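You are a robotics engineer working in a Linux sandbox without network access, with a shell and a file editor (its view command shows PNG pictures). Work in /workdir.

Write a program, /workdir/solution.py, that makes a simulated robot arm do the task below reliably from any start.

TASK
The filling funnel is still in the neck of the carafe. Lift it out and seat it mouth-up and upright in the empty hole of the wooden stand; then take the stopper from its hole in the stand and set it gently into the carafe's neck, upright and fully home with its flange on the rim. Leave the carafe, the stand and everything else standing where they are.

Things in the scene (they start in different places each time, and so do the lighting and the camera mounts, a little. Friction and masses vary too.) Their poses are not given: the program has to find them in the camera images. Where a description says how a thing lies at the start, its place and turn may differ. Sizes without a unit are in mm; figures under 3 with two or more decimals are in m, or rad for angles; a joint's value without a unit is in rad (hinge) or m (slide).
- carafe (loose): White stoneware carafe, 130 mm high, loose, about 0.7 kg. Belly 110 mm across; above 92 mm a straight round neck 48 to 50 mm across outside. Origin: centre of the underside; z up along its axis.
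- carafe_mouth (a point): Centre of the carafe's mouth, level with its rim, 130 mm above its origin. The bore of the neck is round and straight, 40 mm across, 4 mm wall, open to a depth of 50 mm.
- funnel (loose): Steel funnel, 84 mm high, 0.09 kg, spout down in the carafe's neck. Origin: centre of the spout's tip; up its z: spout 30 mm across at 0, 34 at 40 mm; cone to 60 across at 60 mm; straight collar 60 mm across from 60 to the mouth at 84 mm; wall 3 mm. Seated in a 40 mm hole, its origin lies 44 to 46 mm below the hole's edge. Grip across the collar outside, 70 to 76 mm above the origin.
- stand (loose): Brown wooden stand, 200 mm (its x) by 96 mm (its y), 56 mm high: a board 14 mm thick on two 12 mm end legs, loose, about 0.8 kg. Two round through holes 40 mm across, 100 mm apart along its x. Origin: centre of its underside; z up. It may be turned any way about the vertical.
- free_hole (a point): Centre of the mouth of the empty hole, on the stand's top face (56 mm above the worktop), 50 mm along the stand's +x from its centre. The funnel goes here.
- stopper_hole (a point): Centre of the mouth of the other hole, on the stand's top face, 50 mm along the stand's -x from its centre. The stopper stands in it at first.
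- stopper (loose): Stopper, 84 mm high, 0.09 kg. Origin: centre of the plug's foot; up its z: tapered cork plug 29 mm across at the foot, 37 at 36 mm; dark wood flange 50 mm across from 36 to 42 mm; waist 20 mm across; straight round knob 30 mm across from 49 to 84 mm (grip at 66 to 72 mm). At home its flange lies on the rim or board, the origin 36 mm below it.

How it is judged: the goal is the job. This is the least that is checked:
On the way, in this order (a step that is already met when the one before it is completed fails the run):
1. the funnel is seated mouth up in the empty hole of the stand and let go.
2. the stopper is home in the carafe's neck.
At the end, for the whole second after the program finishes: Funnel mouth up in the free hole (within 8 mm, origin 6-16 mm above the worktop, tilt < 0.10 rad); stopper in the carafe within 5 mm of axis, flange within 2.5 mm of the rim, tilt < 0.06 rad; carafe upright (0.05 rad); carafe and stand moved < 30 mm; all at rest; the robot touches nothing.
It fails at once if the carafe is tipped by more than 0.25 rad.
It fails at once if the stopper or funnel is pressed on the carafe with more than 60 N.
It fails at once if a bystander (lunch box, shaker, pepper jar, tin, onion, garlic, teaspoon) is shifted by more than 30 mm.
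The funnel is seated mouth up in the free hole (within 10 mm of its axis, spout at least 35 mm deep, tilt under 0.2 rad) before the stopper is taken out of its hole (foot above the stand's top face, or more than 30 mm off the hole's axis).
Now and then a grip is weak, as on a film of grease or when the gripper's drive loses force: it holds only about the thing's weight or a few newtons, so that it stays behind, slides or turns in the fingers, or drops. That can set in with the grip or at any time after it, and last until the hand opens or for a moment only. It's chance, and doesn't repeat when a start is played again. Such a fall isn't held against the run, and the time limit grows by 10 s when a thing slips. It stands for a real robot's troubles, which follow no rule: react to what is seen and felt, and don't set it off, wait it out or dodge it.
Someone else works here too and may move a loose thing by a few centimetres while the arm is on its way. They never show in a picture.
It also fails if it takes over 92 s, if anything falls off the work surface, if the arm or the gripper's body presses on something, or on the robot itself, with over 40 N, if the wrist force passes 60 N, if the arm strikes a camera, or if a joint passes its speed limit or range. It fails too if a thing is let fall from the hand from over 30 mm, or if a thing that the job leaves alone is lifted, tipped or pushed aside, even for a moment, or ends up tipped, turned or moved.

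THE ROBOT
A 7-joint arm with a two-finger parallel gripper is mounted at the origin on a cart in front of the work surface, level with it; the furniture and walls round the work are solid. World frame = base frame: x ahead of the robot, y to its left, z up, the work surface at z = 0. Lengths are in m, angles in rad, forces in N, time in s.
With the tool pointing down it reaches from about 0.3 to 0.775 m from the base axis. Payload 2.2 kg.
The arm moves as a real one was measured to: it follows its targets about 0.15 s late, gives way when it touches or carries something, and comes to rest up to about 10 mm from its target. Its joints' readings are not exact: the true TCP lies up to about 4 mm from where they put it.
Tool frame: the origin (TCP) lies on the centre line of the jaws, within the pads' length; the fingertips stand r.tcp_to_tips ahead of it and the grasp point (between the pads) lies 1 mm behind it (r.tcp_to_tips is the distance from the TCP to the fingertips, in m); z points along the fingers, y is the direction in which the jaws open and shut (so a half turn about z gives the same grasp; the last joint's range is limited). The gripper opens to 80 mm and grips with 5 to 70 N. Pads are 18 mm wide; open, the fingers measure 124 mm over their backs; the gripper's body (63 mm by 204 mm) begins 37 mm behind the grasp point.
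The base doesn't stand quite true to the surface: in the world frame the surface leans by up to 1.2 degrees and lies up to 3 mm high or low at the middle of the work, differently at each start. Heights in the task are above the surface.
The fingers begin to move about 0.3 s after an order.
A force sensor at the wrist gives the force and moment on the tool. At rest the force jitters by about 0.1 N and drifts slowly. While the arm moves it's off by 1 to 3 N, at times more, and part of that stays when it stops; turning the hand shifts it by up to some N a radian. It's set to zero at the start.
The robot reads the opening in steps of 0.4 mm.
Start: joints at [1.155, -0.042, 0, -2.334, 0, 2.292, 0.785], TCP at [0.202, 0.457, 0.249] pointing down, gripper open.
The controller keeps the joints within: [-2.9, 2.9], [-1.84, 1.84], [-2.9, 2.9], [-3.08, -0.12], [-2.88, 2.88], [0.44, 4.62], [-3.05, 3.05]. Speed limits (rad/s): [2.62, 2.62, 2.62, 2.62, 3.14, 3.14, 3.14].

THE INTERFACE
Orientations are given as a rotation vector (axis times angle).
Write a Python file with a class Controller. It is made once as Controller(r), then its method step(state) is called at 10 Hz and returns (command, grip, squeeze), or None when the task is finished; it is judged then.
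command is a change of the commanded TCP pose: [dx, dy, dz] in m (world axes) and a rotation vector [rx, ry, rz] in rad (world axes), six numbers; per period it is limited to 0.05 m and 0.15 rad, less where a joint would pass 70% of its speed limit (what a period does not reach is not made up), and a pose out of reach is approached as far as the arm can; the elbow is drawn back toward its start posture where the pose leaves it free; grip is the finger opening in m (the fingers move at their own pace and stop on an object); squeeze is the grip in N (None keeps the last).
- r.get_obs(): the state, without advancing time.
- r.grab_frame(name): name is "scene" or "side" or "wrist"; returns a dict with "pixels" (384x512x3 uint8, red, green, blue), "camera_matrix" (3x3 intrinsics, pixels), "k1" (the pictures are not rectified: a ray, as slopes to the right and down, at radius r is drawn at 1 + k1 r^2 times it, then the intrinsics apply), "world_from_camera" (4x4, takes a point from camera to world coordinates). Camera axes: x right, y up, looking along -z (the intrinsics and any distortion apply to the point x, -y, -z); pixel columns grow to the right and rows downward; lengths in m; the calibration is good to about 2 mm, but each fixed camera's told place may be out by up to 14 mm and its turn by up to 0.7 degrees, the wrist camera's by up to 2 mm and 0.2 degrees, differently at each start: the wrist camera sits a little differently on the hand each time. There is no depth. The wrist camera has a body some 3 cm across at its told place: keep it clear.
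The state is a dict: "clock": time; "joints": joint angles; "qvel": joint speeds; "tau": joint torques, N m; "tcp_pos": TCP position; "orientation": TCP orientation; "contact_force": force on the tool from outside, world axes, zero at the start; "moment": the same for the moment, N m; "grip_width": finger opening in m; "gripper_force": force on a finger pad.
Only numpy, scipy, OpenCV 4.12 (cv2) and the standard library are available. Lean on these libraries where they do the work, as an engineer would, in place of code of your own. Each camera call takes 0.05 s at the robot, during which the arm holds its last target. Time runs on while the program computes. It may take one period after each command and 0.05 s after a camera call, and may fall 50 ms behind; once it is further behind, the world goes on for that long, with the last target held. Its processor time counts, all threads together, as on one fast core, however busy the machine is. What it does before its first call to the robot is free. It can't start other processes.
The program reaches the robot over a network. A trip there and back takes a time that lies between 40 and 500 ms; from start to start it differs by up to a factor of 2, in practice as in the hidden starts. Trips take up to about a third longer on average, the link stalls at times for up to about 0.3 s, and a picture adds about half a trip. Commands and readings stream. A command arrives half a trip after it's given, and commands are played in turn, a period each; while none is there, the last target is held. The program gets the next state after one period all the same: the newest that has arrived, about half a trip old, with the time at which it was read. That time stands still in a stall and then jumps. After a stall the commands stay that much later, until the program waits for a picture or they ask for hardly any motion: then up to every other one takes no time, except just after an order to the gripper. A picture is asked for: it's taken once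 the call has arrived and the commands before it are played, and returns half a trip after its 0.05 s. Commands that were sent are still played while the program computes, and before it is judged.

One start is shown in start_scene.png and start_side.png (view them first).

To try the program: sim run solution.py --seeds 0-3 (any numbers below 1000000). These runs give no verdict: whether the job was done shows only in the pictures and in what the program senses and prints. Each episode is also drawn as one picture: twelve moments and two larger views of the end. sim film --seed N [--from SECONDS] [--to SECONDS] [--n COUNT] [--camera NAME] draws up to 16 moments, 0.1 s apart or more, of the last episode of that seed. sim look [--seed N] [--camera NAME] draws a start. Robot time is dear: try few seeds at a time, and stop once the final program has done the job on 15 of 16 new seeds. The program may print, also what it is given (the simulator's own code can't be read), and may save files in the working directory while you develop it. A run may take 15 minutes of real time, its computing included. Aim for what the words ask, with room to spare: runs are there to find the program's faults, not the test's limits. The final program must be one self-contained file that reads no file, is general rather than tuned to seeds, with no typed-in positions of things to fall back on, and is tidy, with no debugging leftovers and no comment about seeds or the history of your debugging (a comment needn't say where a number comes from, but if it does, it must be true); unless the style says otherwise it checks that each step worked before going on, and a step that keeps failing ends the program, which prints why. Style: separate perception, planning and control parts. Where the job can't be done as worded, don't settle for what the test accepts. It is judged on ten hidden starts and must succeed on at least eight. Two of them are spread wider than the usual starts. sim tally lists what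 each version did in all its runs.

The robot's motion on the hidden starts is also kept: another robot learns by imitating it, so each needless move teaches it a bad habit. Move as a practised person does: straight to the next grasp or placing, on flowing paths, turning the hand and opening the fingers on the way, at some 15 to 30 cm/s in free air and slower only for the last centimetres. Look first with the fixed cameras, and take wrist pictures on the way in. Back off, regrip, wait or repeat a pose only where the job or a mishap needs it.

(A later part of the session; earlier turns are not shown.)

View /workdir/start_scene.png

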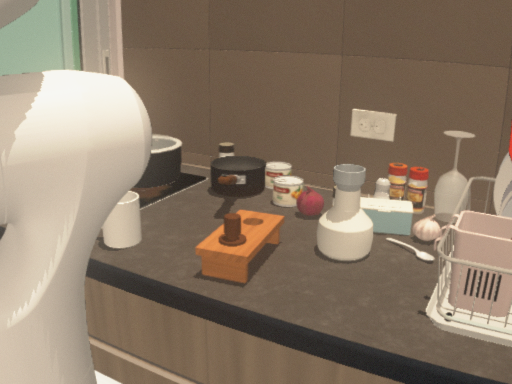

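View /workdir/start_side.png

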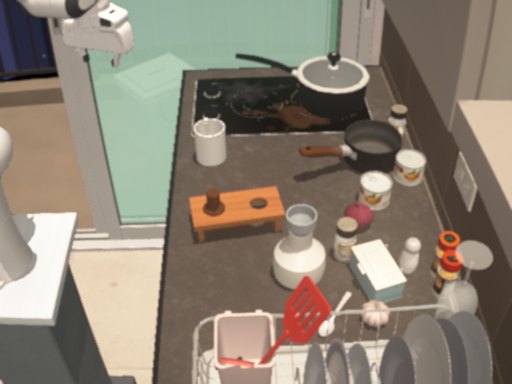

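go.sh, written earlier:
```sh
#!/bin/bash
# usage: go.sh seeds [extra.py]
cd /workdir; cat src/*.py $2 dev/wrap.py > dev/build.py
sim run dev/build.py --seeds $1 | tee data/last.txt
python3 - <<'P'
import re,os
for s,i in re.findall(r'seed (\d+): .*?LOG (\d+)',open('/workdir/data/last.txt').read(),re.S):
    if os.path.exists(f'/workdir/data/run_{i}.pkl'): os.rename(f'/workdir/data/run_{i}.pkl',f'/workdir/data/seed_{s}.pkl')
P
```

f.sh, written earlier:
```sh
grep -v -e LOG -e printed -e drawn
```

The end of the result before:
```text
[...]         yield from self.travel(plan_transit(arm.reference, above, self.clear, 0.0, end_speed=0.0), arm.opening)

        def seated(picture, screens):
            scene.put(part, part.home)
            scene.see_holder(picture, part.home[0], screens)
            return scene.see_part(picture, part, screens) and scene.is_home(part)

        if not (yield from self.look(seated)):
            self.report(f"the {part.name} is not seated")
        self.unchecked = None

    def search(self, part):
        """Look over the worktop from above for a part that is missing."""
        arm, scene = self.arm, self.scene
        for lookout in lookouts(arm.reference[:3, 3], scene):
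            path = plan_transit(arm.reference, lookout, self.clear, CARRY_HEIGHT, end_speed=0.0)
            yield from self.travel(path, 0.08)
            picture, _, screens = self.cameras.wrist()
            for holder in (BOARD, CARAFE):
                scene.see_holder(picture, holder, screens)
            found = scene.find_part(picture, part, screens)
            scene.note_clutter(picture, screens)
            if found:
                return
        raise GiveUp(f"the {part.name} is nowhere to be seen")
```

```bash
cd /workdir && cat > dev/z10.py <<'E'
from lib import *
rng=np.random.default_rng(0)
for s in (30,31,33,27,4,5,9,11):
    d=pickle.load(open(f'data/seed_{s}.pkl','rb'));sh=pose((d['err'],0,0))
    if len(d['pics'])!=8:continue
    P=[Picture({**f,'world_from_camera':f['world_from_camera']@(sh if n=='wrist' else np.eye(4))}) for n,f,o in d['pics']]
    sc=Scene(P[1:3])
    def view(k,part=None):
        hand=P[k].pose@inverse(d['mount']@sh);w=d['pics'][k][2]['grip_width'];scr=placed(hand_model(w),hand)
        if part:scr.append((part.shape,hand@locate_held(P[k],part.shape,hand,w,pose((0,0,part.hold.height-.003),(np.pi,0,0)))))
        return P[k],scr
    out=[]
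    for k,holder,part,model,sig in((3,CARAFE,None,CARAFE_WITH_FUNNEL,RESTING),(4,BOARD,THE_FUNNEL,STAND_WITH_STOPPER,RESTING),(5,BOARD,None,STAND_WITH_STOPPER+[(FUNNEL,FUNNEL_IN_STAND)],SLIDING),(6,CARAFE,THE_STOPPER,[(CARAFE,pose())],SLIDING)):
        p,scr=view(k,part);true=relocate(p,model,sc.poses[holder],scr,sig);sc.poses[holder]=true.pose;wrong=[];bad=0
        for i in range(10):
            a=rng.uniform(0,6.3);r=rng.uniform(.025,.06);g=nudge(true.pose,np.array([r*np.cos(a),r*np.sin(a),0,0,0,rng.normal()*.12]))
            f=locate(p,model,g,.024,(0.,),scr,sig);e=lambda f:np.linalg.norm((carry(f.pose,[.05*(holder is BOARD),0,.1])-carry(true.pose,[.05*(holder is BOARD),0,.1]))[:2])
            if e(f)>.004:wrong.append(f.support)
            f=relocate(p,model,g,scr,sig);bad+=e(f)>.003
        out.append('%.2f wrong %.2f bad %d'%(true.support,max(wrong+[0]),bad))
    print(s,' | '.join(out))
E
python3 dev/z10.py
```

```text
30 0.93 wrong 0.31 bad 0 | 0.71 wrong 0.63 bad 0 | 0.62 wrong 0.33 bad 0 | 0.78 wrong 0.19 bad 0
31 0.86 wrong 0.28 bad 0 | 0.70 wrong 0.46 bad 0 | 0.54 wrong 0.31 bad 1 | 0.76 wrong 0.20 bad 0
33 0.87 wrong 0.51 bad 0 | 0.82 wrong 0.24 bad 0 | 0.83 wrong 0.28 bad 1 | 0.73 wrong 0.44 bad 0
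27 0.83 wrong 0.36 bad 0 | 0.80 wrong 0.36 bad 0 | 0.80 wrong 0.23 bad 0 | 0.85 wrong 0.33 bad 0
4 0.88 wrong 0.44 bad 0 | 0.78 wrong 0.47 bad 0 | 0.66 wrong 0.35 bad 0 | 0.72 wrong 0.24 bad 0
5 0.81 wrong 0.44 bad 0 | 0.82 wrong 0.33 bad 0 | 0.84 wrong 0.38 bad 1 | 0.81 wrong 0.35 bad 0
9 0.81 wrong 0.44 bad 0 | 0.91 wrong 0.41 bad 0 | 0.78 wrong 0.22 bad 0 | 0.90 wrong 0.39 bad 0
11 0.87 wrong 0.49 bad 0 | 0.78 wrong 0.58 bad 0 | 0.65 wrong 0.31 bad 0 | 0.83 wrong 0.22 bad 0
```

```bash
cd /workdir && PYTHONPATH=dev python3 - <<'E'
from ed import edit
edit('src/c_find.py',
('''def relocate(picture, model, guess, screens, sigma):''','''def relocate(picture, model, guess, screens, height_known):'''),
('''    searches = [(24 * MM, (0.0,)), (80 * MM, (0.0,))]
''','''    sigma, enough = (SLIDING, 0.6) if height_known else (RESTING, SURE)
    searches = [(24 * MM, (0.0,)), (80 * MM, (0.0,))]
'''),
('''screens, sigma)])
        if best.support > SURE:''','''screens, sigma)])
        if best.support > enough:'''))
edit('src/d_clutter.py',
("others, SLIDING if like_view else RESTING)","others, like_view)"),
('''        others = [*screens, *self.bodies(but=[part.shape])]
        alike = likeness(picture, self.tones[part])
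''','''        if part not in self.tones:  # the hand has not been at it yet
            self.put(part, part.origin)
            return self.see_holder(picture, part.origin[0], screens) and self.see_part(picture, part, screens)
        others = [*screens, *self.bodies(but=[part.shape])]
        alike = likeness(picture, self.tones[part])
'''),
('''    def seat(self, socket):
''','''    def seat(self, socket):
        """Pose of a part that is down in the socket."""
'''),
('''    def put(self, part, socket=None, T=None):
''','''    def put(self, part, socket=None, T=None):
        """Note that a part is in a socket, or loose at pose T, or with neither given that its place is unknown."""
'''),
('''    def _accept(self, picture, part, fit, least):
''','''    def _accept(self, picture, part, fit, least):
        """Take a fit as the part's pose if it has the least support asked for."""
'''),
('''def tone_at(picture, points):
''','''def tone_at(picture, points):
    """The usual colour of the points in the picture."""
'''))
edit('src/a_geom.py',
("    origin: tuple       # (shape that holds it at first, its pose there)\n    home: tuple         # the same for where it has to go\n","    origin: tuple       # socket it is in at first: (shape that holds it, its pose in that shape's frame)\n    home: tuple         # socket it has to go to\n"),
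("# ------------------------------------------------------------------ geometry","# ------------------------------------------------------------------ geometry"))
edit('src/e_plan.py',
("JOINT_RANGE = np.array([(-2.9, 2.9), (-1.84, 1.84), (-2.9, 2.9), (-3.08, -0.12), (-2.88, 2.88), (0.44, 4.62), (-3.05, 3.05)])","JOINT_RANGE = np.array([(-2.9, 2.9), (-1.84, 1.84), (-2.9, 2.9), (-3.08, -0.12),\n                        (-2.88, 2.88), (0.44, 4.62), (-3.05, 3.05)])"),
("STRAIGHT_ELBOW = -0.7\n","STRAIGHT_ELBOW = -0.7  # the fourth joint's angle beyond which the arm is too near full stretch\n"),
('''LOOK_SPEED = 0.04       # m/s on reaching the place where a wrist picture is taken
''','''LOOK_SPEED = 0.04       # m/s on reaching the place where a wrist picture is taken
TOUCH_SPEED = 0.016     # m/s over the last millimetres to a seat
'''),
("endpoint=False)\nTOUCH_SPEED = 0.016     # m/s over the last millimetres to a seat\n","endpoint=False)\n"),
("MOST_LEAN = 1.1         # rad\n","MOST_LEAN = 1.1         # rad, when setting a part down\n"),
("    track = np.c_[points, first + share[:, None] * (last - first)]\n    rows = np.stack([np.interp(ticks, times, column) for column in track.T], 1)","    course = np.c_[points, first + share[:, None] * (last - first)]\n    rows = np.stack([np.interp(ticks, times, column) for column in course.T], 1)"))
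edit('src/f_ctrl.py',
('''            self.reference = raised(self.reference, max(0.0, self.miss()[2] + (3 * MM if outcome == "blocked" else -MM)))
''','''            relief = 3 * MM if outcome == "blocked" else -1 * MM
            self.reference = raised(self.reference, max(0.0, self.miss()[2] + relief))
'''),
('''    def holds(self, width):
''','''    def holds(self, width):
        """Whether the fingers are still kept apart by a part that wide."""
'''))
s=open('src/g_task.py').read().lstrip('\n')
a=s.index('    def place(');b=s.index('    def set_down')
s=s[:a]+'''    def place(self, part, held):
        """Carry the held part to its home and seat it; the scene tells afterwards where it ended up."""
        arm, scene, hold = self.arm, self.scene, part.hold
        taken_at, taken_from = arm.reference, (scene.sockets[part], scene.parts[part])
        scene.put(part)
        self.clear = max(taken_at[2, 3] + part.depth + 5 * MM, LOW_CLEARANCE)

        def slipping():
            return not arm.holds(hold.width) or (in_line(arm.reference, taken_at) and not arm.grips_firmly())

        look_height, aside = part.depth + 42 * MM, np.zeros(3)
        for attempt in range(self.ATTEMPTS):
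            ways = seat_approaches(part, held, scene, arm.reference, self.clear, look_height)
            way = first_reachable(arm.joints, ways) if can_seat(part, hold, held) else None
            if seating_lean(held) > 0.15 and (way is None or attempt > 2):
                return (yield from self.set_down(part, hold, held))
            if way is None:
                raise GiveUp(f"there is no room or reach for the hand at the {part.name}'s seat")
            if not (yield from arm.follow(way.path, slipping)):
                return (yield from self.after_slip(part, taken_at, taken_from))

            picture, hand, screens = self.cameras.wrist()
            if not arm.holds(hold.width):
                return (yield from self.after_drop(part))
            held = locate_held(picture, part.shape, hand, arm.width, held)
            screens.append((part.shape, hand @ held))
            if not scene.see_holder(picture, part.home[0], screens):
                self.report(f"the {part.name}'s seat is not in sight")
                look_height += 25 * MM
                continue
            if part.home[0] is BOARD:
                scene.note_clutter(picture, screens)

            goal = pose(aside) @ seating_pose(held, scene.seat(part.home), way.choice)
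            offset = difference(arm.reference, goal)
            self.clear = goal[2, 3] + part.depth + 20 * MM
            if (np.linalg.norm(offset[3:]) > 0.15 or offset[2] < part.depth + 18 * MM
                    or not has_room(goal, hold.width + RELEASE_GAP, scene)):
                self.report(f"the {part.name} or its seat has shifted")
                continue
            held = yield from self.insert(part, held, goal)
            if held is None:
                return
            aside = 1.5 * MM * arm.pushed
        raise GiveUp(f"the {part.name} cannot be put into its hole")

    def insert(self, part, held, goal):
        """Lower the part into its hole and let go; if it does not go in, returns its pose in the tool frame."""
        arm, scene = self.arm, self.scene
        outcome = yield from self.lower(part.hold, goal, part.depth)
        if outcome == "stopped":
            yield from self.after_drop(part)
            return None
        if outcome == "blocked":
            picture, hand, _ = self.cameras.wrist()
            held = locate_held(picture, part.shape, hand, arm.width, held)
            if not scene.is_seated(part, part.home, hand @ held):
                self.report(f"the {part.name} does not go in")
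                if hand[2, 3] < goal[2, 3] + part.depth - 10 * MM:  # it is past the rim, so something is beside it
                    scene.note_bump(goal, arm.pushed)
                return held
        yield from self.release(part.hold)
        scene.put(part, part.home)
        self.unchecked = part
        return None

    def after_slip(self, part, taken_at, taken_from):
        """Deal with a grip that has gone weak during the lift, or has lost the part."""
        if self.arm.holds(part.hold.width):
            self.report(f"the grip on the {part.name} is weak; putting it back")
            yield from self.lower(part.hold, taken_at, part.depth)
        elif in_line(self.arm.hand, taken_at):
            self.report(f"the {part.name} stayed behind")
        else:
            return (yield from self.after_drop(part))
        yield from self.release(part.hold)
        self.scene.put(part, *taken_from)

    def after_drop(self, part):
        self.report(f"the {part.name} has dropped")
        yield from self.release(part.hold)

'''+s[b:]
s=s.replace("self.clear = 0.16","self.clear = LOW_CLEARANCE")
open('src/g_task.py','w').write('\n\n'+s)
edit('src/e_plan.py',
("LOOKOUT_HEIGHT = 0.31\n","LOW_CLEARANCE = 0.16    # of the TCP, which it rises to before it leaves the worktop sideways\nLOOKOUT_HEIGHT = 0.31\n"),
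("raised(goal, 0.05), 0.17, CARRY_HEIGHT, 0.19)","raised(goal, 0.05), LOW_CLEARANCE + 0.01, CARRY_HEIGHT, 0.19)"),
("regrasp, 0.16, CARRY","regrasp, LOW_CLEARANCE, CARRY"))
edit('src/a_geom.py',('''def tilt(T):''','''def in_line(A, B):
    """Whether one pose is straight above the other."""
    return np.linalg.norm((A - B)[:2, 3]) < 4 * MM


def tilt(T):'''))
import glob
for i,f in enumerate(sorted(glob.glob('src/*.py'))):
    t=open(f).read().strip('\n');open(f,'w').write(('\n\n' if i else '')+t+'\n')
E
cat src/*.py > solution.py; awk 'length>120{print FILENAME": "FNR": "length}' solution.py; python3 -c "import solution" && sed -n '/^def strains/,/^class Arm/p' solution.py
```

```text
def strains(joints, path):
    """For each step of a path, the largest joint speed as a share of its limit; infinite once out of range."""
    shares = np.full(len(path), np.inf)
    for i, target in enumerate(path):
        last, joints = joints, track(joints, target)[0]
        margin = np.minimum(joints - JOINT_RANGE[:, 0], JOINT_RANGE[:, 1] - joints)
        if margin.min() < 0.12 or joints[3] > STRAIGHT_ELBOW:
            break
        shares[i] = (np.abs(joints - last) / (JOINT_SPEED * PERIOD)).max()
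    return shares


# A choice made, the path to the place from which a picture is taken, and the motion foreseen after that.
Approach = namedtuple("Approach", "choice path sequel")


def first_reachable(joints, approaches):
    """The first of the approaches that the arm can follow, slowed to half speed if need be; or None."""
    for choice, path, sequel in approaches:
        shares = strains(joints, path + sequel)
        if shares.max() < 1.0:
            if shares[:len(path)].max() > 0.55:
                path = path[:1] + [T for a, b in zip(path, path[1:]) for T in (nudge(a, difference(b, a) / 2), b)]
            return Approach(choice, path, sequel)
    return None


def hand_pose(position, yaw, lean=0.0):
    """Tool pose pointing down with the camera toward yaw; lean tips the fingers away from the camera."""
    return pose(position, Rotation.from_euler("ZYX", [yaw, lean, np.pi]).as_rotvec())


def hand_angles(hand):
    """Yaw, lean and roll of a tool pose, with the yaw counted within the last joint's travel."""
    yaw, lean, roll = Rotation.from_matrix(hand[:3, :3] * [1, -1, -1]).as_euler("ZYX")
    middle = np.arctan2(hand[1, 3], hand[0, 3]) + np.pi / 4
    return np.array([middle + (yaw - middle + np.pi) % (2 * np.pi) - np.pi, lean, roll])


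def rounded(corners, cuts):
    """Dense points along a polyline whose inner corners are cut by (before, after) lengths."""
    share = np.linspace(0, 1, 20)[:, None]
    points = [corners[0][None]]
    for last, corner, following, (before, after) in zip(corners, corners[1:], corners[2:], cuts):
        entry, leaving = corner + before * unit(last - corner), corner + after * unit(following - corner)
        points.append((1 - share) ** 2 * entry + 2 * share * (1 - share) * corner + share ** 2 * leaving)
    points = np.vstack(points + [corners[-1]])
    length = np.r_[0, np.cumsum(np.linalg.norm(np.diff(points, axis=0), axis=1))]
    marks = np.linspace(0, length[-1], max(5, int(length[-1] / MM)))
    return np.stack([np.interp(marks, length, axis) for axis in points.T], 1)


def schedule(start, goal, points, limits, turning, speeds):
    """Poses a period apart along the points, within the speed limits.

    The hand turns from start to goal over the points flagged as turning; speeds are those at the ends.
    """
    step = max(np.linalg.norm(np.diff(points, axis=0), axis=1).mean(), 1e-6)
    share = np.cumsum(turning) / turning.sum() if turning.any() else np.linspace(0, 1, len(points))
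    share = share * share * (3 - 2 * share)
    first, last = hand_angles(start), hand_angles(goal)
    twist = np.gradient(share, step) * np.linalg.norm(last - first)
    bend = np.linalg.norm(np.gradient(np.gradient(points, step, axis=0), step, axis=0), axis=1)
    stretch = ramp(np.hypot(points[:, 0], points[:, 1]), 0.69, 0.79)  # the elbow has to race near full reach
    limits = np.minimum.reduce([limits, FREE_SPEED * (1 - 0.55 * stretch), TURN_SPEED / (twist + 1e-6)])
    square = np.minimum(limits ** 2, 2 * ACCELERATION / (bend + 1e-6))
    square[[0, -1]] = np.minimum(square[[0, -1]], np.square(speeds))
    gain = 2 * ACCELERATION * step * np.arange(len(points))
    square = np.minimum.accumulate(square - gain) + gain
    speed = np.sqrt(np.maximum(np.minimum.accumulate((square + gain)[::-1])[::-1] - gain, 0))
    times = np.r_[0, np.cumsum(2 * step / (speed[1:] + speed[:-1]))]
    ticks = np.linspace(0, times[-1], int(np.ceil(times[-1] / PERIOD - 0.2)) + 1)[1:]
    course = np.c_[points, first + share[:, None] * (last - first)]
    rows = np.stack([np.interp(ticks, times, column) for column in course.T], 1)
    return [pose(row[:3], Rotation.from_euler("ZYX", row[3:] + [0, 0, np.pi]).as_rotvec()) for row in rows] or [goal]


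def plan_transit(start, goal, clear, cruise, steep=0.0, end_speed=LOOK_SPEED):
    """Straight up to height clear, in one arc across at height cruise, and straight down from height steep."""
    a, b = start[:3, 3], goal[:3, 3]
    across = np.linalg.norm((b - a)[:2])
    turn = np.linalg.norm(hand_angles(goal) - hand_angles(start))
    if across < 25 * MM and turn < 0.3:
        clear = cruise = steep = 0.0
    clear, steep = max(clear, a[2]), max(steep, b[2])
    top = max(cruise, clear + 2 * MM, steep)
    cut = min(across / 2, 0.09)
    points = rounded([a, np.r_[a[:2], top], np.r_[b[:2], top], b], [(top - clear, cut), (cut, top - steep)])
    rising = np.arange(len(points)) <= points[:, 2].argmax()
    leaving = rising & (points[:, 2] < clear)
    turning = ~leaving & (rising | (points[:, 2] >= steep))
    turning[-min(20, len(points) // 4):] = False  # a turning hand would smear the picture taken on arrival
    return schedule(start, goal, points, np.where(leaving, NEAR_SPEED, FREE_SPEED), turning, (0, end_speed))


def plan_descent(start, goal, entry, feeling=0.0):
    """Swing onto the vertical through the goal above height entry, then straight down.

    The last stretch, of length feeling, is taken at touching speed.
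    """
    a, b = start[:3, 3], goal[:3, 3]
    across = np.linalg.norm((b - a)[:2])
    lined_up = min(max(entry + 14 * MM, a[2] - 2.5 * across - 10 * MM), a[2] - MM)
    corner = np.r_[b[:2], (a[2] + lined_up) / 2]
    points = rounded([a, corner, b], [(np.linalg.norm(corner - a), corner[2] - lined_up)])
    limits = np.where(points[:, 2] > entry, NEAR_SPEED, CLOSE_SPEED)
    limits = np.minimum(limits, TOUCH_SPEED + 4.0 * np.maximum(0, points[:, 2] - b[2] - feeling))
    return schedule(start, goal, points, limits, points[:, 2] >= min(entry, lined_up), (LOOK_SPEED, 0))


def finger_probes(opening, margin):
    """Points on the fingers, whose backs are thickened by margin, in the tool frame."""
    return np.array([(x, side * (opening / 2 + share * (thickness + margin)), z)
                     for x, side, share in product((-0.009, 0, 0.009), (-1, 1), (0.2, 0.6, 1))
                     for z, thickness in ((0.007, 0.011), (-0.008, 0.015), (-0.024, 0.022))])


# Points on the gripper's body, the wrist camera and the wrist, in the tool frame.
BODY_PROBES = np.array([*product((-0.03, 0, 0.03), np.linspace(-0.102, 0.102, 13), (-0.038, -0.065, -0.095)),
                        *product((0.055, 0.08, 0.097), (-0.017, 0.017), (-0.067, -0.1)),
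                        *product((-0.045, 0, 0.045), (-0.045, 0, 0.045), (-0.14, -0.2))])


def clearances(hand, opening, scene, ignored):
    """Least distances of the hand's body and fingers from known things, as it comes down to this pose."""
    least = []
    for probes in (BODY_PROBES, finger_probes(opening, 0)):
        points = (carry(hand, probes) + np.arange(3)[:, None, None] * 0.035 * UP).reshape(-1, 3)
        least.append(min(points[:, 2].min() - scene.poses[BOARD][2, 3] + 4 * MM,
                         *(shape.distance(carry(inverse(T), points)).min() for shape, T in scene.bodies(ignored))))
    return least


def has_room(hand, opening, scene, ignored=()):
    body, fingers = clearances(hand, opening, scene, ignored)
    return body > 5 * MM and fingers > 0


def overhang(hand, scene):
    """Cost of a low or leaning hand and wrist being over ground where something tall may stand."""
    points = carry(hand, np.vstack([BODY_PROBES[::3], level_shifts(0.14, 0.035) - 0.21 * UP]))
    ground = points * [1, 1, 0] + (scene.poses[BOARD][2, 3] + 0.01) * UP
    at_risk = np.maximum(ramp(hand[2, 2], -0.98, -0.85), ramp(points[:, 2], 0.1, 0.07))
    beyond_cart = np.hypot(ground[:, 0], ground[:, 1]) > 0.42
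    return 10 * (at_risk * beyond_cart * scene.doubt(ground)).mean()


def crowding(hand, opening, scene, ignored=()):
    """Cost of the hand's nearness, at this pose, to the known things, the clutter and what was felt."""
    body_gap, finger_gap = clearances(hand, opening, scene, ignored)
    body, fingers = carry(hand, BODY_PROBES), carry(hand, finger_probes(opening, 8 * MM))
    exposure = 1.5 + 10 * ramp(body[:, 2], 0.11, 0.06)  # low down there is more to hit
    clutter = (exposure * scene.doubt(body)).mean() + 4 * scene.doubt(fingers).mean() + overhang(hand, scene)
    felt = sum(ramp(abs(hand[:3, 1] @ side), 0.5, 0.95) for place, side in scene.bumps
               if np.linalg.norm((place - hand[:3, 3])[:2]) < 15 * MM)
    return 2 * ramp(body_gap, 15 * MM, 0) + ramp(finger_gap, 6 * MM, 0) + clutter + felt


def yaw_cost(hand, present):
    """Cost of leaving the usual yaw and of turning from the present pose, which is dear on a short way."""
    yaw, short = hand_angles(hand)[0], np.linalg.norm((hand - present)[:2, 3]) < 0.12
    return 0.3 * abs(yaw - USUAL_YAW) + (0.35 if short else 0.05) * abs(yaw - hand_angles(present)[0])


# How a part is taken. For a lying part the yaw only tells which way the camera faces along its axis;
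# roll turns the hand about that axis, and skew turns it about the vertical, so that the part is held crooked.
Grasp = namedtuple("Grasp", "hold yaw lean roll skew", defaults=(0.0, 0.0, 0.0))


def is_lying(T):
    return UPRIGHT < tilt(T) < np.pi - UPRIGHT


def grasp_pose(T, grasp):
    """Tool pose for taking a part at pose T."""
    yaw = grasp.yaw
    if is_lying(T):
        heading = np.arctan2(T[1, 2], T[0, 2])
        yaw = heading + np.pi * (np.cos(yaw - heading) < 0)
    turn = pose(turn=grasp.skew * UP) @ pose(turn=grasp.roll * T[:3, 2])
    return pose(carry(T, grasp.hold.height * UP)) @ turn @ hand_pose((0, 0, 0), yaw, grasp.lean) @ inverse(GRASP_POINT)


def held_pose(T, grasp, hand):
    """Pose in the tool frame of a part at pose T, once the fingers have centred it."""
    held = inverse(hand) @ T
    held[1, 3] -= carry(held, grasp.hold.height * UP)[1]
    return held


def seating_lean(held):
    """How far the hand has to lean to hold the part upright."""
    return np.pi - tilt(held)


def can_stand(part, hold, held):
    return hold is part.hold and seating_lean(held) < MOST_LEAN


def can_seat(part, hold, held):
    return hold is part.hold and seating_lean(held) < SEATING_LEAN


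def possible_grasps(part, T):
    """Ways of taking a part at pose T. A leaning hand can turn a fallen part by twice its lean."""
    if tilt(T) <= UPRIGHT:
        return [Grasp(part.hold, yaw) for yaw in HANDY_YAWS]
    if not is_lying(T):
        return [Grasp(FOOT, yaw, 0.85) for yaw in ALL_YAWS]
    heading = np.arctan2(T[1, 2], T[0, 2])
    leans, rolls, skews = (-0.7, -0.35, 0, 0.35, 0.6, 0.8, 1), (0, -0.2, 0.2, -0.4, 0.4), (0, -0.25, 0.25, -0.5, 0.5)
    return [Grasp(hold, heading + np.pi * (side < 0), side * lean, roll, skew)
            for hold, side, lean, roll, skew in product((part.hold, FOOT), (-1, 1), leans, rolls, skews)
            if hold is FOOT or abs(skew) < 0.3]


def grasp_choices(part, scene, present):
    """The grasps for which there is room, best first."""
    T, socket = scene.parts[part], scene.sockets[part]
    if socket and socket[0] is CARAFE:
        return [Grasp(part.hold, USUAL_YAW)]
    costs = {}
    for grasp in possible_grasps(part, T):
        hand = grasp_pose(T, grasp)
        if not has_room(hand, grasp.hold.opening, scene, [part.shape]):
            continue
        crowded, held = crowding(hand, grasp.hold.opening, scene, [part.shape]), held_pose(T, grasp, hand)
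        if socket:
            costs[grasp] = crowded + yaw_cost(hand, present)
        elif crowded < 2 * CRAMPED:
            regrasps = 2 - can_stand(part, grasp.hold, held) - can_seat(part, grasp.hold, held)
            awkward = grasp.lean ** 2 + abs(grasp.roll) + 3 * abs(grasp.skew) + min(seating_lean(held), MOST_LEAN) ** 2
            costs[grasp] = 3 * crowded + 4 * regrasps + awkward + yaw_cost(hand, present) / 2
    return sorted(costs, key=costs.get)


def grasp_approaches(part, scene, present, clear):
    """Ways of taking the part, best first; the choice is the grasp."""
    socket = scene.sockets[part]
    for grasp in grasp_choices(part, scene, present):
        goal = grasp_pose(scene.parts[part], grasp)
        hover = raised(goal, 0.06 if socket else 0.09)
        hole_to_hole = socket and socket[0] is BOARD and present[2, 3] < 0.12
        cruise = hover[2, 3] + 5 * MM if hole_to_hole else CARRY_HEIGHT + 0.01
        path = plan_transit(present, hover, clear, cruise, 0.0 if socket else 0.17)
        lift = [] if socket else plan_transit(goal, raised(goal, 0.2 - goal[2, 3]), 0.2, 0.0)
        yield Approach(grasp, path, plan_descent(hover, goal, 0.0) + lift)


def seating_pose(held, seat, yaw):
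    """Tool pose, with the camera toward yaw, that puts the held part at the seat pose."""
    seat_lean = np.arctan2(seat[:2, 2] @ (np.cos(yaw), np.sin(yaw)), seat[2, 2])
    hand = hand_pose((0, 0, 0), yaw, np.arctan2(-held[0, 2], -held[2, 2]) + seat_lean)
    hand = pose(turn=Rotation.align_vectors([seat[:3, 2]], [(hand @ held)[:3, 2]])[0].as_rotvec()) @ hand
    return pose(seat[:3, 3] - (hand @ held)[:3, 3]) @ hand


def seating_choices(part, held, scene, present):
    """Yaws at which to seat the held part, best first."""
    seat = scene.seat(part.home)
    leaning, opening = seating_lean(held) > 0.3, part.hold.width + RELEASE_GAP
    if part.home[0] is CARAFE and not leaning:
        return [USUAL_YAW]
    costs = {}
    for yaw in ALL_YAWS if leaning else HANDY_YAWS:
        hand = seating_pose(held, seat, yaw)
        crowded = crowding(hand, opening, scene)
        if has_room(hand, opening, scene) and not (leaning and crowded > CRAMPED):
            costs[yaw] = crowded + yaw_cost(hand, present)
    return sorted(costs, key=costs.get)


def look_pose(goal, height):
    """Where to take the picture before going down to the goal: above it, and drawn back if the part is in the way."""
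    yaw, lean, _ = hand_angles(goal)
    back = 0.13 * np.sin(max(0, -lean - 0.1))
    return pose((-back * np.cos(yaw), -back * np.sin(yaw), height + 0.4 * back)) @ goal


def seat_approaches(part, held, scene, present, clear, look_height):
    """Ways of seating the held part, best first; the choice is the hand's yaw."""
    for yaw in seating_choices(part, held, scene, present):
        goal = seating_pose(held, scene.seat(part.home), yaw)
        look = look_pose(goal, look_height)
        yield Approach(yaw, plan_transit(present, look, clear, CARRY_HEIGHT), plan_descent(look, goal, 0.0))


def open_spots(scene, count):
    """(place, cost) of the places in easy reach with the most bare worktop around them in all pictures."""
    spots = reach_grid(0.045).reshape(-1, 3) + scene.poses[BOARD][2, 3] * UP
    around = spots[:, None] + level_shifts(0.09, 0.03) + 0.01 * UP
    doubt = scene.doubt(around.reshape(-1, 3), np.mean).reshape(len(spots), -1).mean(1)
    gap = np.min([shape.distance(carry(inverse(T), spots + 0.03 * UP)) for shape, T in scene.bodies()], axis=0)
    costs = (8 * doubt + ramp(gap, 0.1, 0.04) + 100 * (gap < 0.055) + np.linalg.norm(spots - scene.middle(), axis=1)
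             + 3 * ramp(np.hypot(*spots.T[:2]), 0.68, 0.77))
    return [(spots[i], costs[i]) for i in np.argsort(costs)[:count]]


def resting_approaches(part, hold, held, scene, present):
    """Ways of setting the held part down in the open for a better grasp, best first; the choice is its pose.

    It is stood upright if the grasp allows that, and laid on its side otherwise.
    """
    upright, options = can_stand(part, hold, held), []
    for (spot, cost), heading in product(open_spots(scene, 16), ALL_YAWS[::2]):
        rest = resting_pose(part.shape, spot, np.pi / 2 if upright else part.slopes[0], heading)
        regrasp = grasp_pose(rest, Grasp(part.hold, heading + np.pi, 0.0 if upright else -0.8))
        for yaw in [heading + np.pi] if upright else [heading + np.pi, heading]:
            goal = seating_pose(held, rest, yaw)
            hands = (goal, hold.opening), (regrasp, part.hold.opening)
            if tilt(goal) > np.pi - MOST_LEAN - 0.05 and all(has_room(*hand, scene) for hand in hands):
                crowded = [crowding(*hand, scene) for hand in hands]
                turning = yaw_cost(goal, present) + yaw_cost(regrasp, goal)
                if max(crowded) < CRAMPED:
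                    options.append((cost + sum(crowded) + turning / 2, rest, goal, regrasp))
    for _, rest, goal, regrasp in sorted(options, key=lambda option: option[0]):
        path = plan_transit(present, raised(goal, 0.05), LOW_CLEARANCE + 0.01, CARRY_HEIGHT, 0.19)
        sequel = plan_descent(path[-1], goal, 0.0) + plan_transit(goal, regrasp, LOW_CLEARANCE, CARRY_HEIGHT, 0.17)
        yield Approach(rest, path, sequel)


def lookouts(place, scene):
    """Hand poses from which to look for a part last seen at the place."""
    middle = scene.middle()
    spots = [(place + middle) / 2, middle + [0, 0.2, 0], middle + [0, -0.12, 0]]
    return [hand_pose((*spot[:2], LOOKOUT_HEIGHT), USUAL_YAW) for spot in spots]


# ------------------------------------------------------------------- control

class Drag:
    """Predicts how far joint friction and damping will hold the hand off a moving reference.

    The constants describe the arm and were fitted to recordings of its motion.
    """

    JOINT_STIFFNESS, TOOL_STIFFNESS = np.diag([72, 57, 85, 13, 59, 38, 14.5]), np.diag([350] * 3 + [2] * 3)
    JOINT_DAMPING, TOOL_DAMPING = np.diag([8.5, 7.3, 11, 3.9, 5, 2.4, 1.3]), np.diag([5.6] * 3 + [2.1] * 3)
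    FRICTION = np.array([1.0, 1.4, 0.8, 0.5, 1.4, 1.2, 0.35])
    COMMON_LAG = 0.13

    def __init__(self, joints):
        self.joints, self.sliding = np.array(joints), np.zeros(7)

    def lead(self, reference):
        """Advance by one period; the step to add to the reference so that the hand stays on its path."""
        joints, J = track(self.joints, reference)
        change, self.joints = joints - self.joints, joints
        self.sliding = np.clip(self.sliding + np.clip(change / 0.003, -1.3, 1.3), -1, 1)
        speed = change / PERIOD
        torque = self.FRICTION * self.sliding + (self.JOINT_DAMPING + J.T @ self.TOOL_DAMPING @ J) @ speed
        return J @ (np.linalg.solve(self.JOINT_STIFFNESS + J.T @ self.TOOL_STIFFNESS @ J, torque)
                    - self.COMMON_LAG * speed)


class Arm:
```

```bash
cd /workdir && rm -rf __pycache__ && sim run solution.py --seeds 100-105
```

```text
seed 100: ran (20.58 s, 0.65 s of it while the program computed)
  peaks (forces smoothed over 0.04 s; joint_speed as a share of its limit): {'wrist_N': 6.8, 'joint_speed': 0.28}
  printed:
     19.2 s: done: the funnel is in the stand and the stopper is in the carafe
seed 101: ran (22.08 s, 0.62 s of it while the program computed)
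  peaks (forces smoothed over 0.04 s; joint_speed as a share of its limit): {'wrist_N': 8.59, 'joint_speed': 0.3}
  printed:
     20.7 s: done: the funnel is in the stand and the stopper is in the carafe
seed 102: ran (19.59 s, 0.37 s of it while the program computed)
  peaks (forces smoothed over 0.04 s; joint_speed as a share of its limit): {'wrist_N': 5.85, 'joint_speed': 0.29}
  printed:
     18.2 s: done: the funnel is in the stand and the stopper is in the carafe
seed 103: ran (21.51 s, 0.41 s of it while the program computed)
  peaks (forces smoothed over 0.04 s; joint_speed as a share of its limit): {'wrist_N': 8.14, 'joint_speed': 0.27}
  printed:
     20.2 s: done: the funnel is in the stand and the stopper is in the carafe
seed 104: ran (19.19 s, 0.33 s of it while the program computed)
  peaks (forces smoothed over 0.04 s; joint_speed as a share of its limit): {'wrist_N': 4.9, 'joint_speed': 0.31}
  printed:
     17.9 s: done: the funnel is in the stand and the stopper is in the carafe
seed 105: ran (11.89 s, 1.15 s of it while the program computed)
  peaks (forces smoothed over 0.04 s; joint_speed as a share of its limit): {'wrist_N': 9.21, 'joint_speed': 0.37}
  printed:
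      5.3 s: the funnel is not seen where it should be
    Stopped: the funnel is nowhere to be seen.
seed 100 drawn, picture: /workdir/pics/film_71_100.png
seed 101 drawn, picture: /workdir/pics/film_71_101.png
seed 102 drawn, picture: /workdir/pics/film_71_102.png
seed 103 drawn, picture: /workdir/pics/film_71_103.png
seed 104 drawn, picture: /workdir/pics/film_71_104.png
seed 105 drawn, picture: /workdir/pics/film_71_105.png
6 run
```

View /workdir/pics/film_71_105.png

```bash
cd /workdir && dev/go.sh 105 | sh dev/f.sh; python3 dev/z4.py 105 1 2 3 5
```

View /workdir/pics/z1.png

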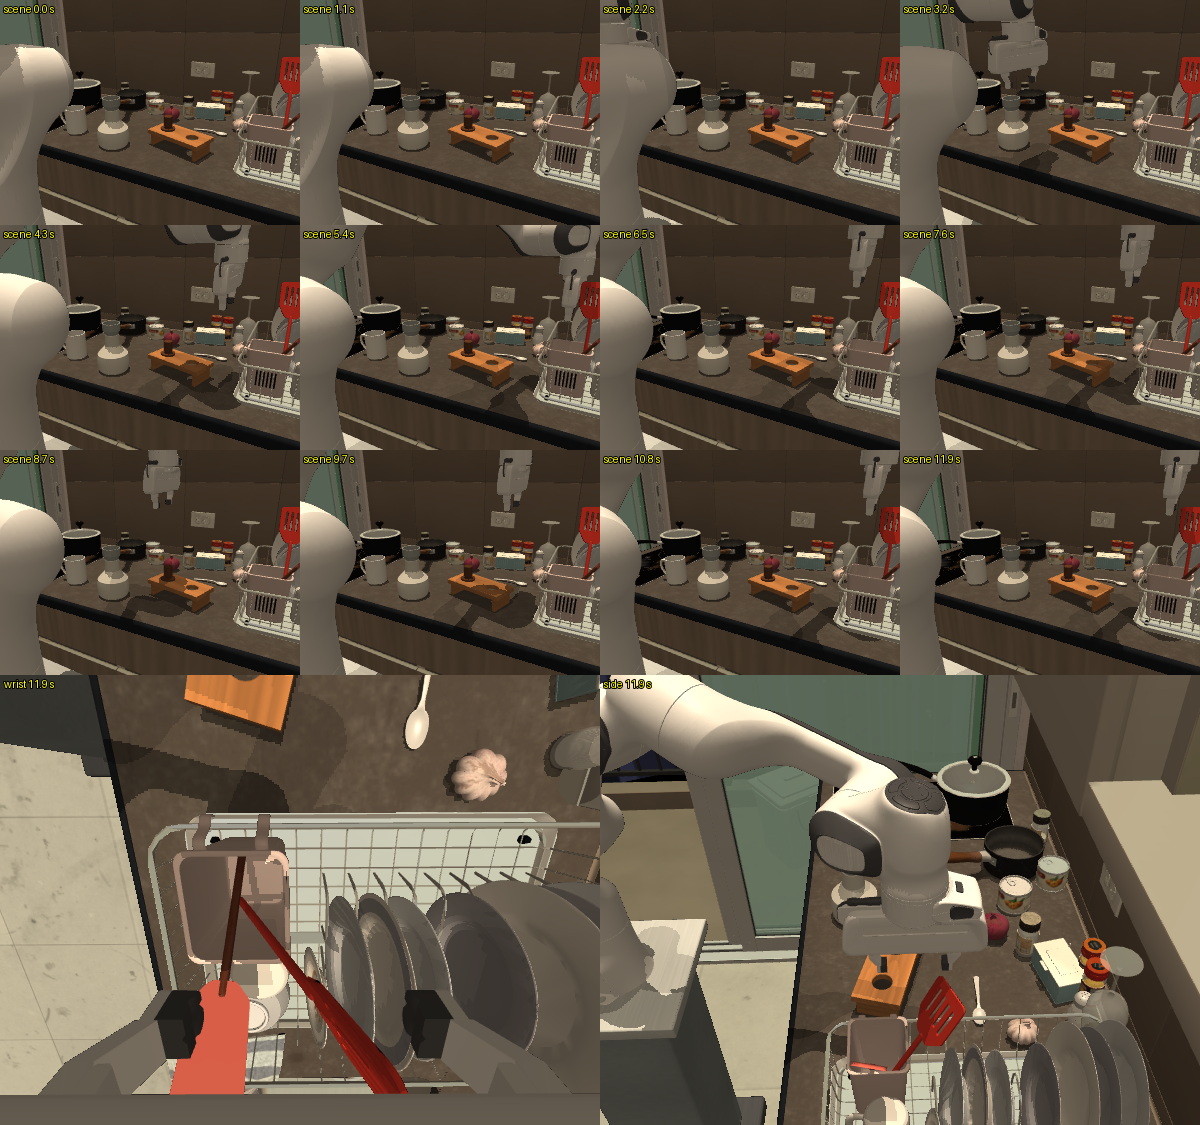

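```text
seed 105: ran (11.97 s, 1.23 s of it while the program computed)
  peaks (forces smoothed over 0.04 s; joint_speed as a share of its limit): {'wrist_N': 9.19, 'joint_speed': 0.37}
          relocate      0.33 [ 625. -378.   -3.] d [-15.5 -68.8  -3.4] ax [-0. -0.  1.]
          locate_part   0.28 [ 641. -308.   85.] d [0.8 0.6 0. ] ax [ 0.   -0.01  1.  ]
          locate_part   0.33 [ 627. -295.   79.] d [-12.6  13.7  -5.9] ax [-0.02 -0.02  1.  ]
          relocate      0.34 [ 624. -376.   -1.] d [-16.2 -67.4  -1. ] ax [-0.01  0.    1.  ]
          locate_part   0.30 [ 640. -309.   85.] d [-0.5  0.  -0.1] ax [ 0. -0.  1.]
          locate_part   0.32 [ 608. -314.   79.] d [-31.9  -4.8  -5.8] ax [0.01 0.01 1.  ]
      5.3 s: the funnel is not seen where it should be
          relocate      0.68 [566. -60.   4.] d [-6.7 -0.7  3.6] ax [-0. -0.  1.]
          relocate      0.46 [ 585. -343.    1.] d [-54.8 -34.4   1.3] ax [0. 0. 1.]
          relocate      0.32 [ 576. -332.   10.] d [-64.  -23.4   9.6] ax [-0. -0.  1.]
          relocate      0.78 [569. -60.   4.] d [ 3.4 -0.4  0.2] ax [-0. -0.  1.]
          relocate      0.51 [ 621. -306.    4.] d [-19.4   3.3   4.4] ax [ 0. -0.  1.]
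          relocate      0.51 [ 621. -306.    4.] d [-19.4   3.3   4.4] ax [ 0. -0.  1.]
          relocate      1.00 [567. -59.   4.] d [-2.6  0.9  0.2] ax [-0. -0.  1.]
          relocate      0.31 [ 647. -321.   11.] d [  6.5 -12.5  10.7] ax [0. 0. 1.]
          relocate      0.31 [ 647. -321.   11.] d [  6.5 -12.5  10.7] ax [0. 0. 1.]
    Stopped: the funnel is nowhere to be seen.
1 run
[(0, 'wrist', 0.1), (1, 'scene', 0.3), (2, 'side', 0.5), (3, 'wrist', 4.9), (4, 'wrist', 5.3), (5, 'wrist', 6.7), (6, 'wrist', 8.5), (7, 'wrist', 10.4)]
```

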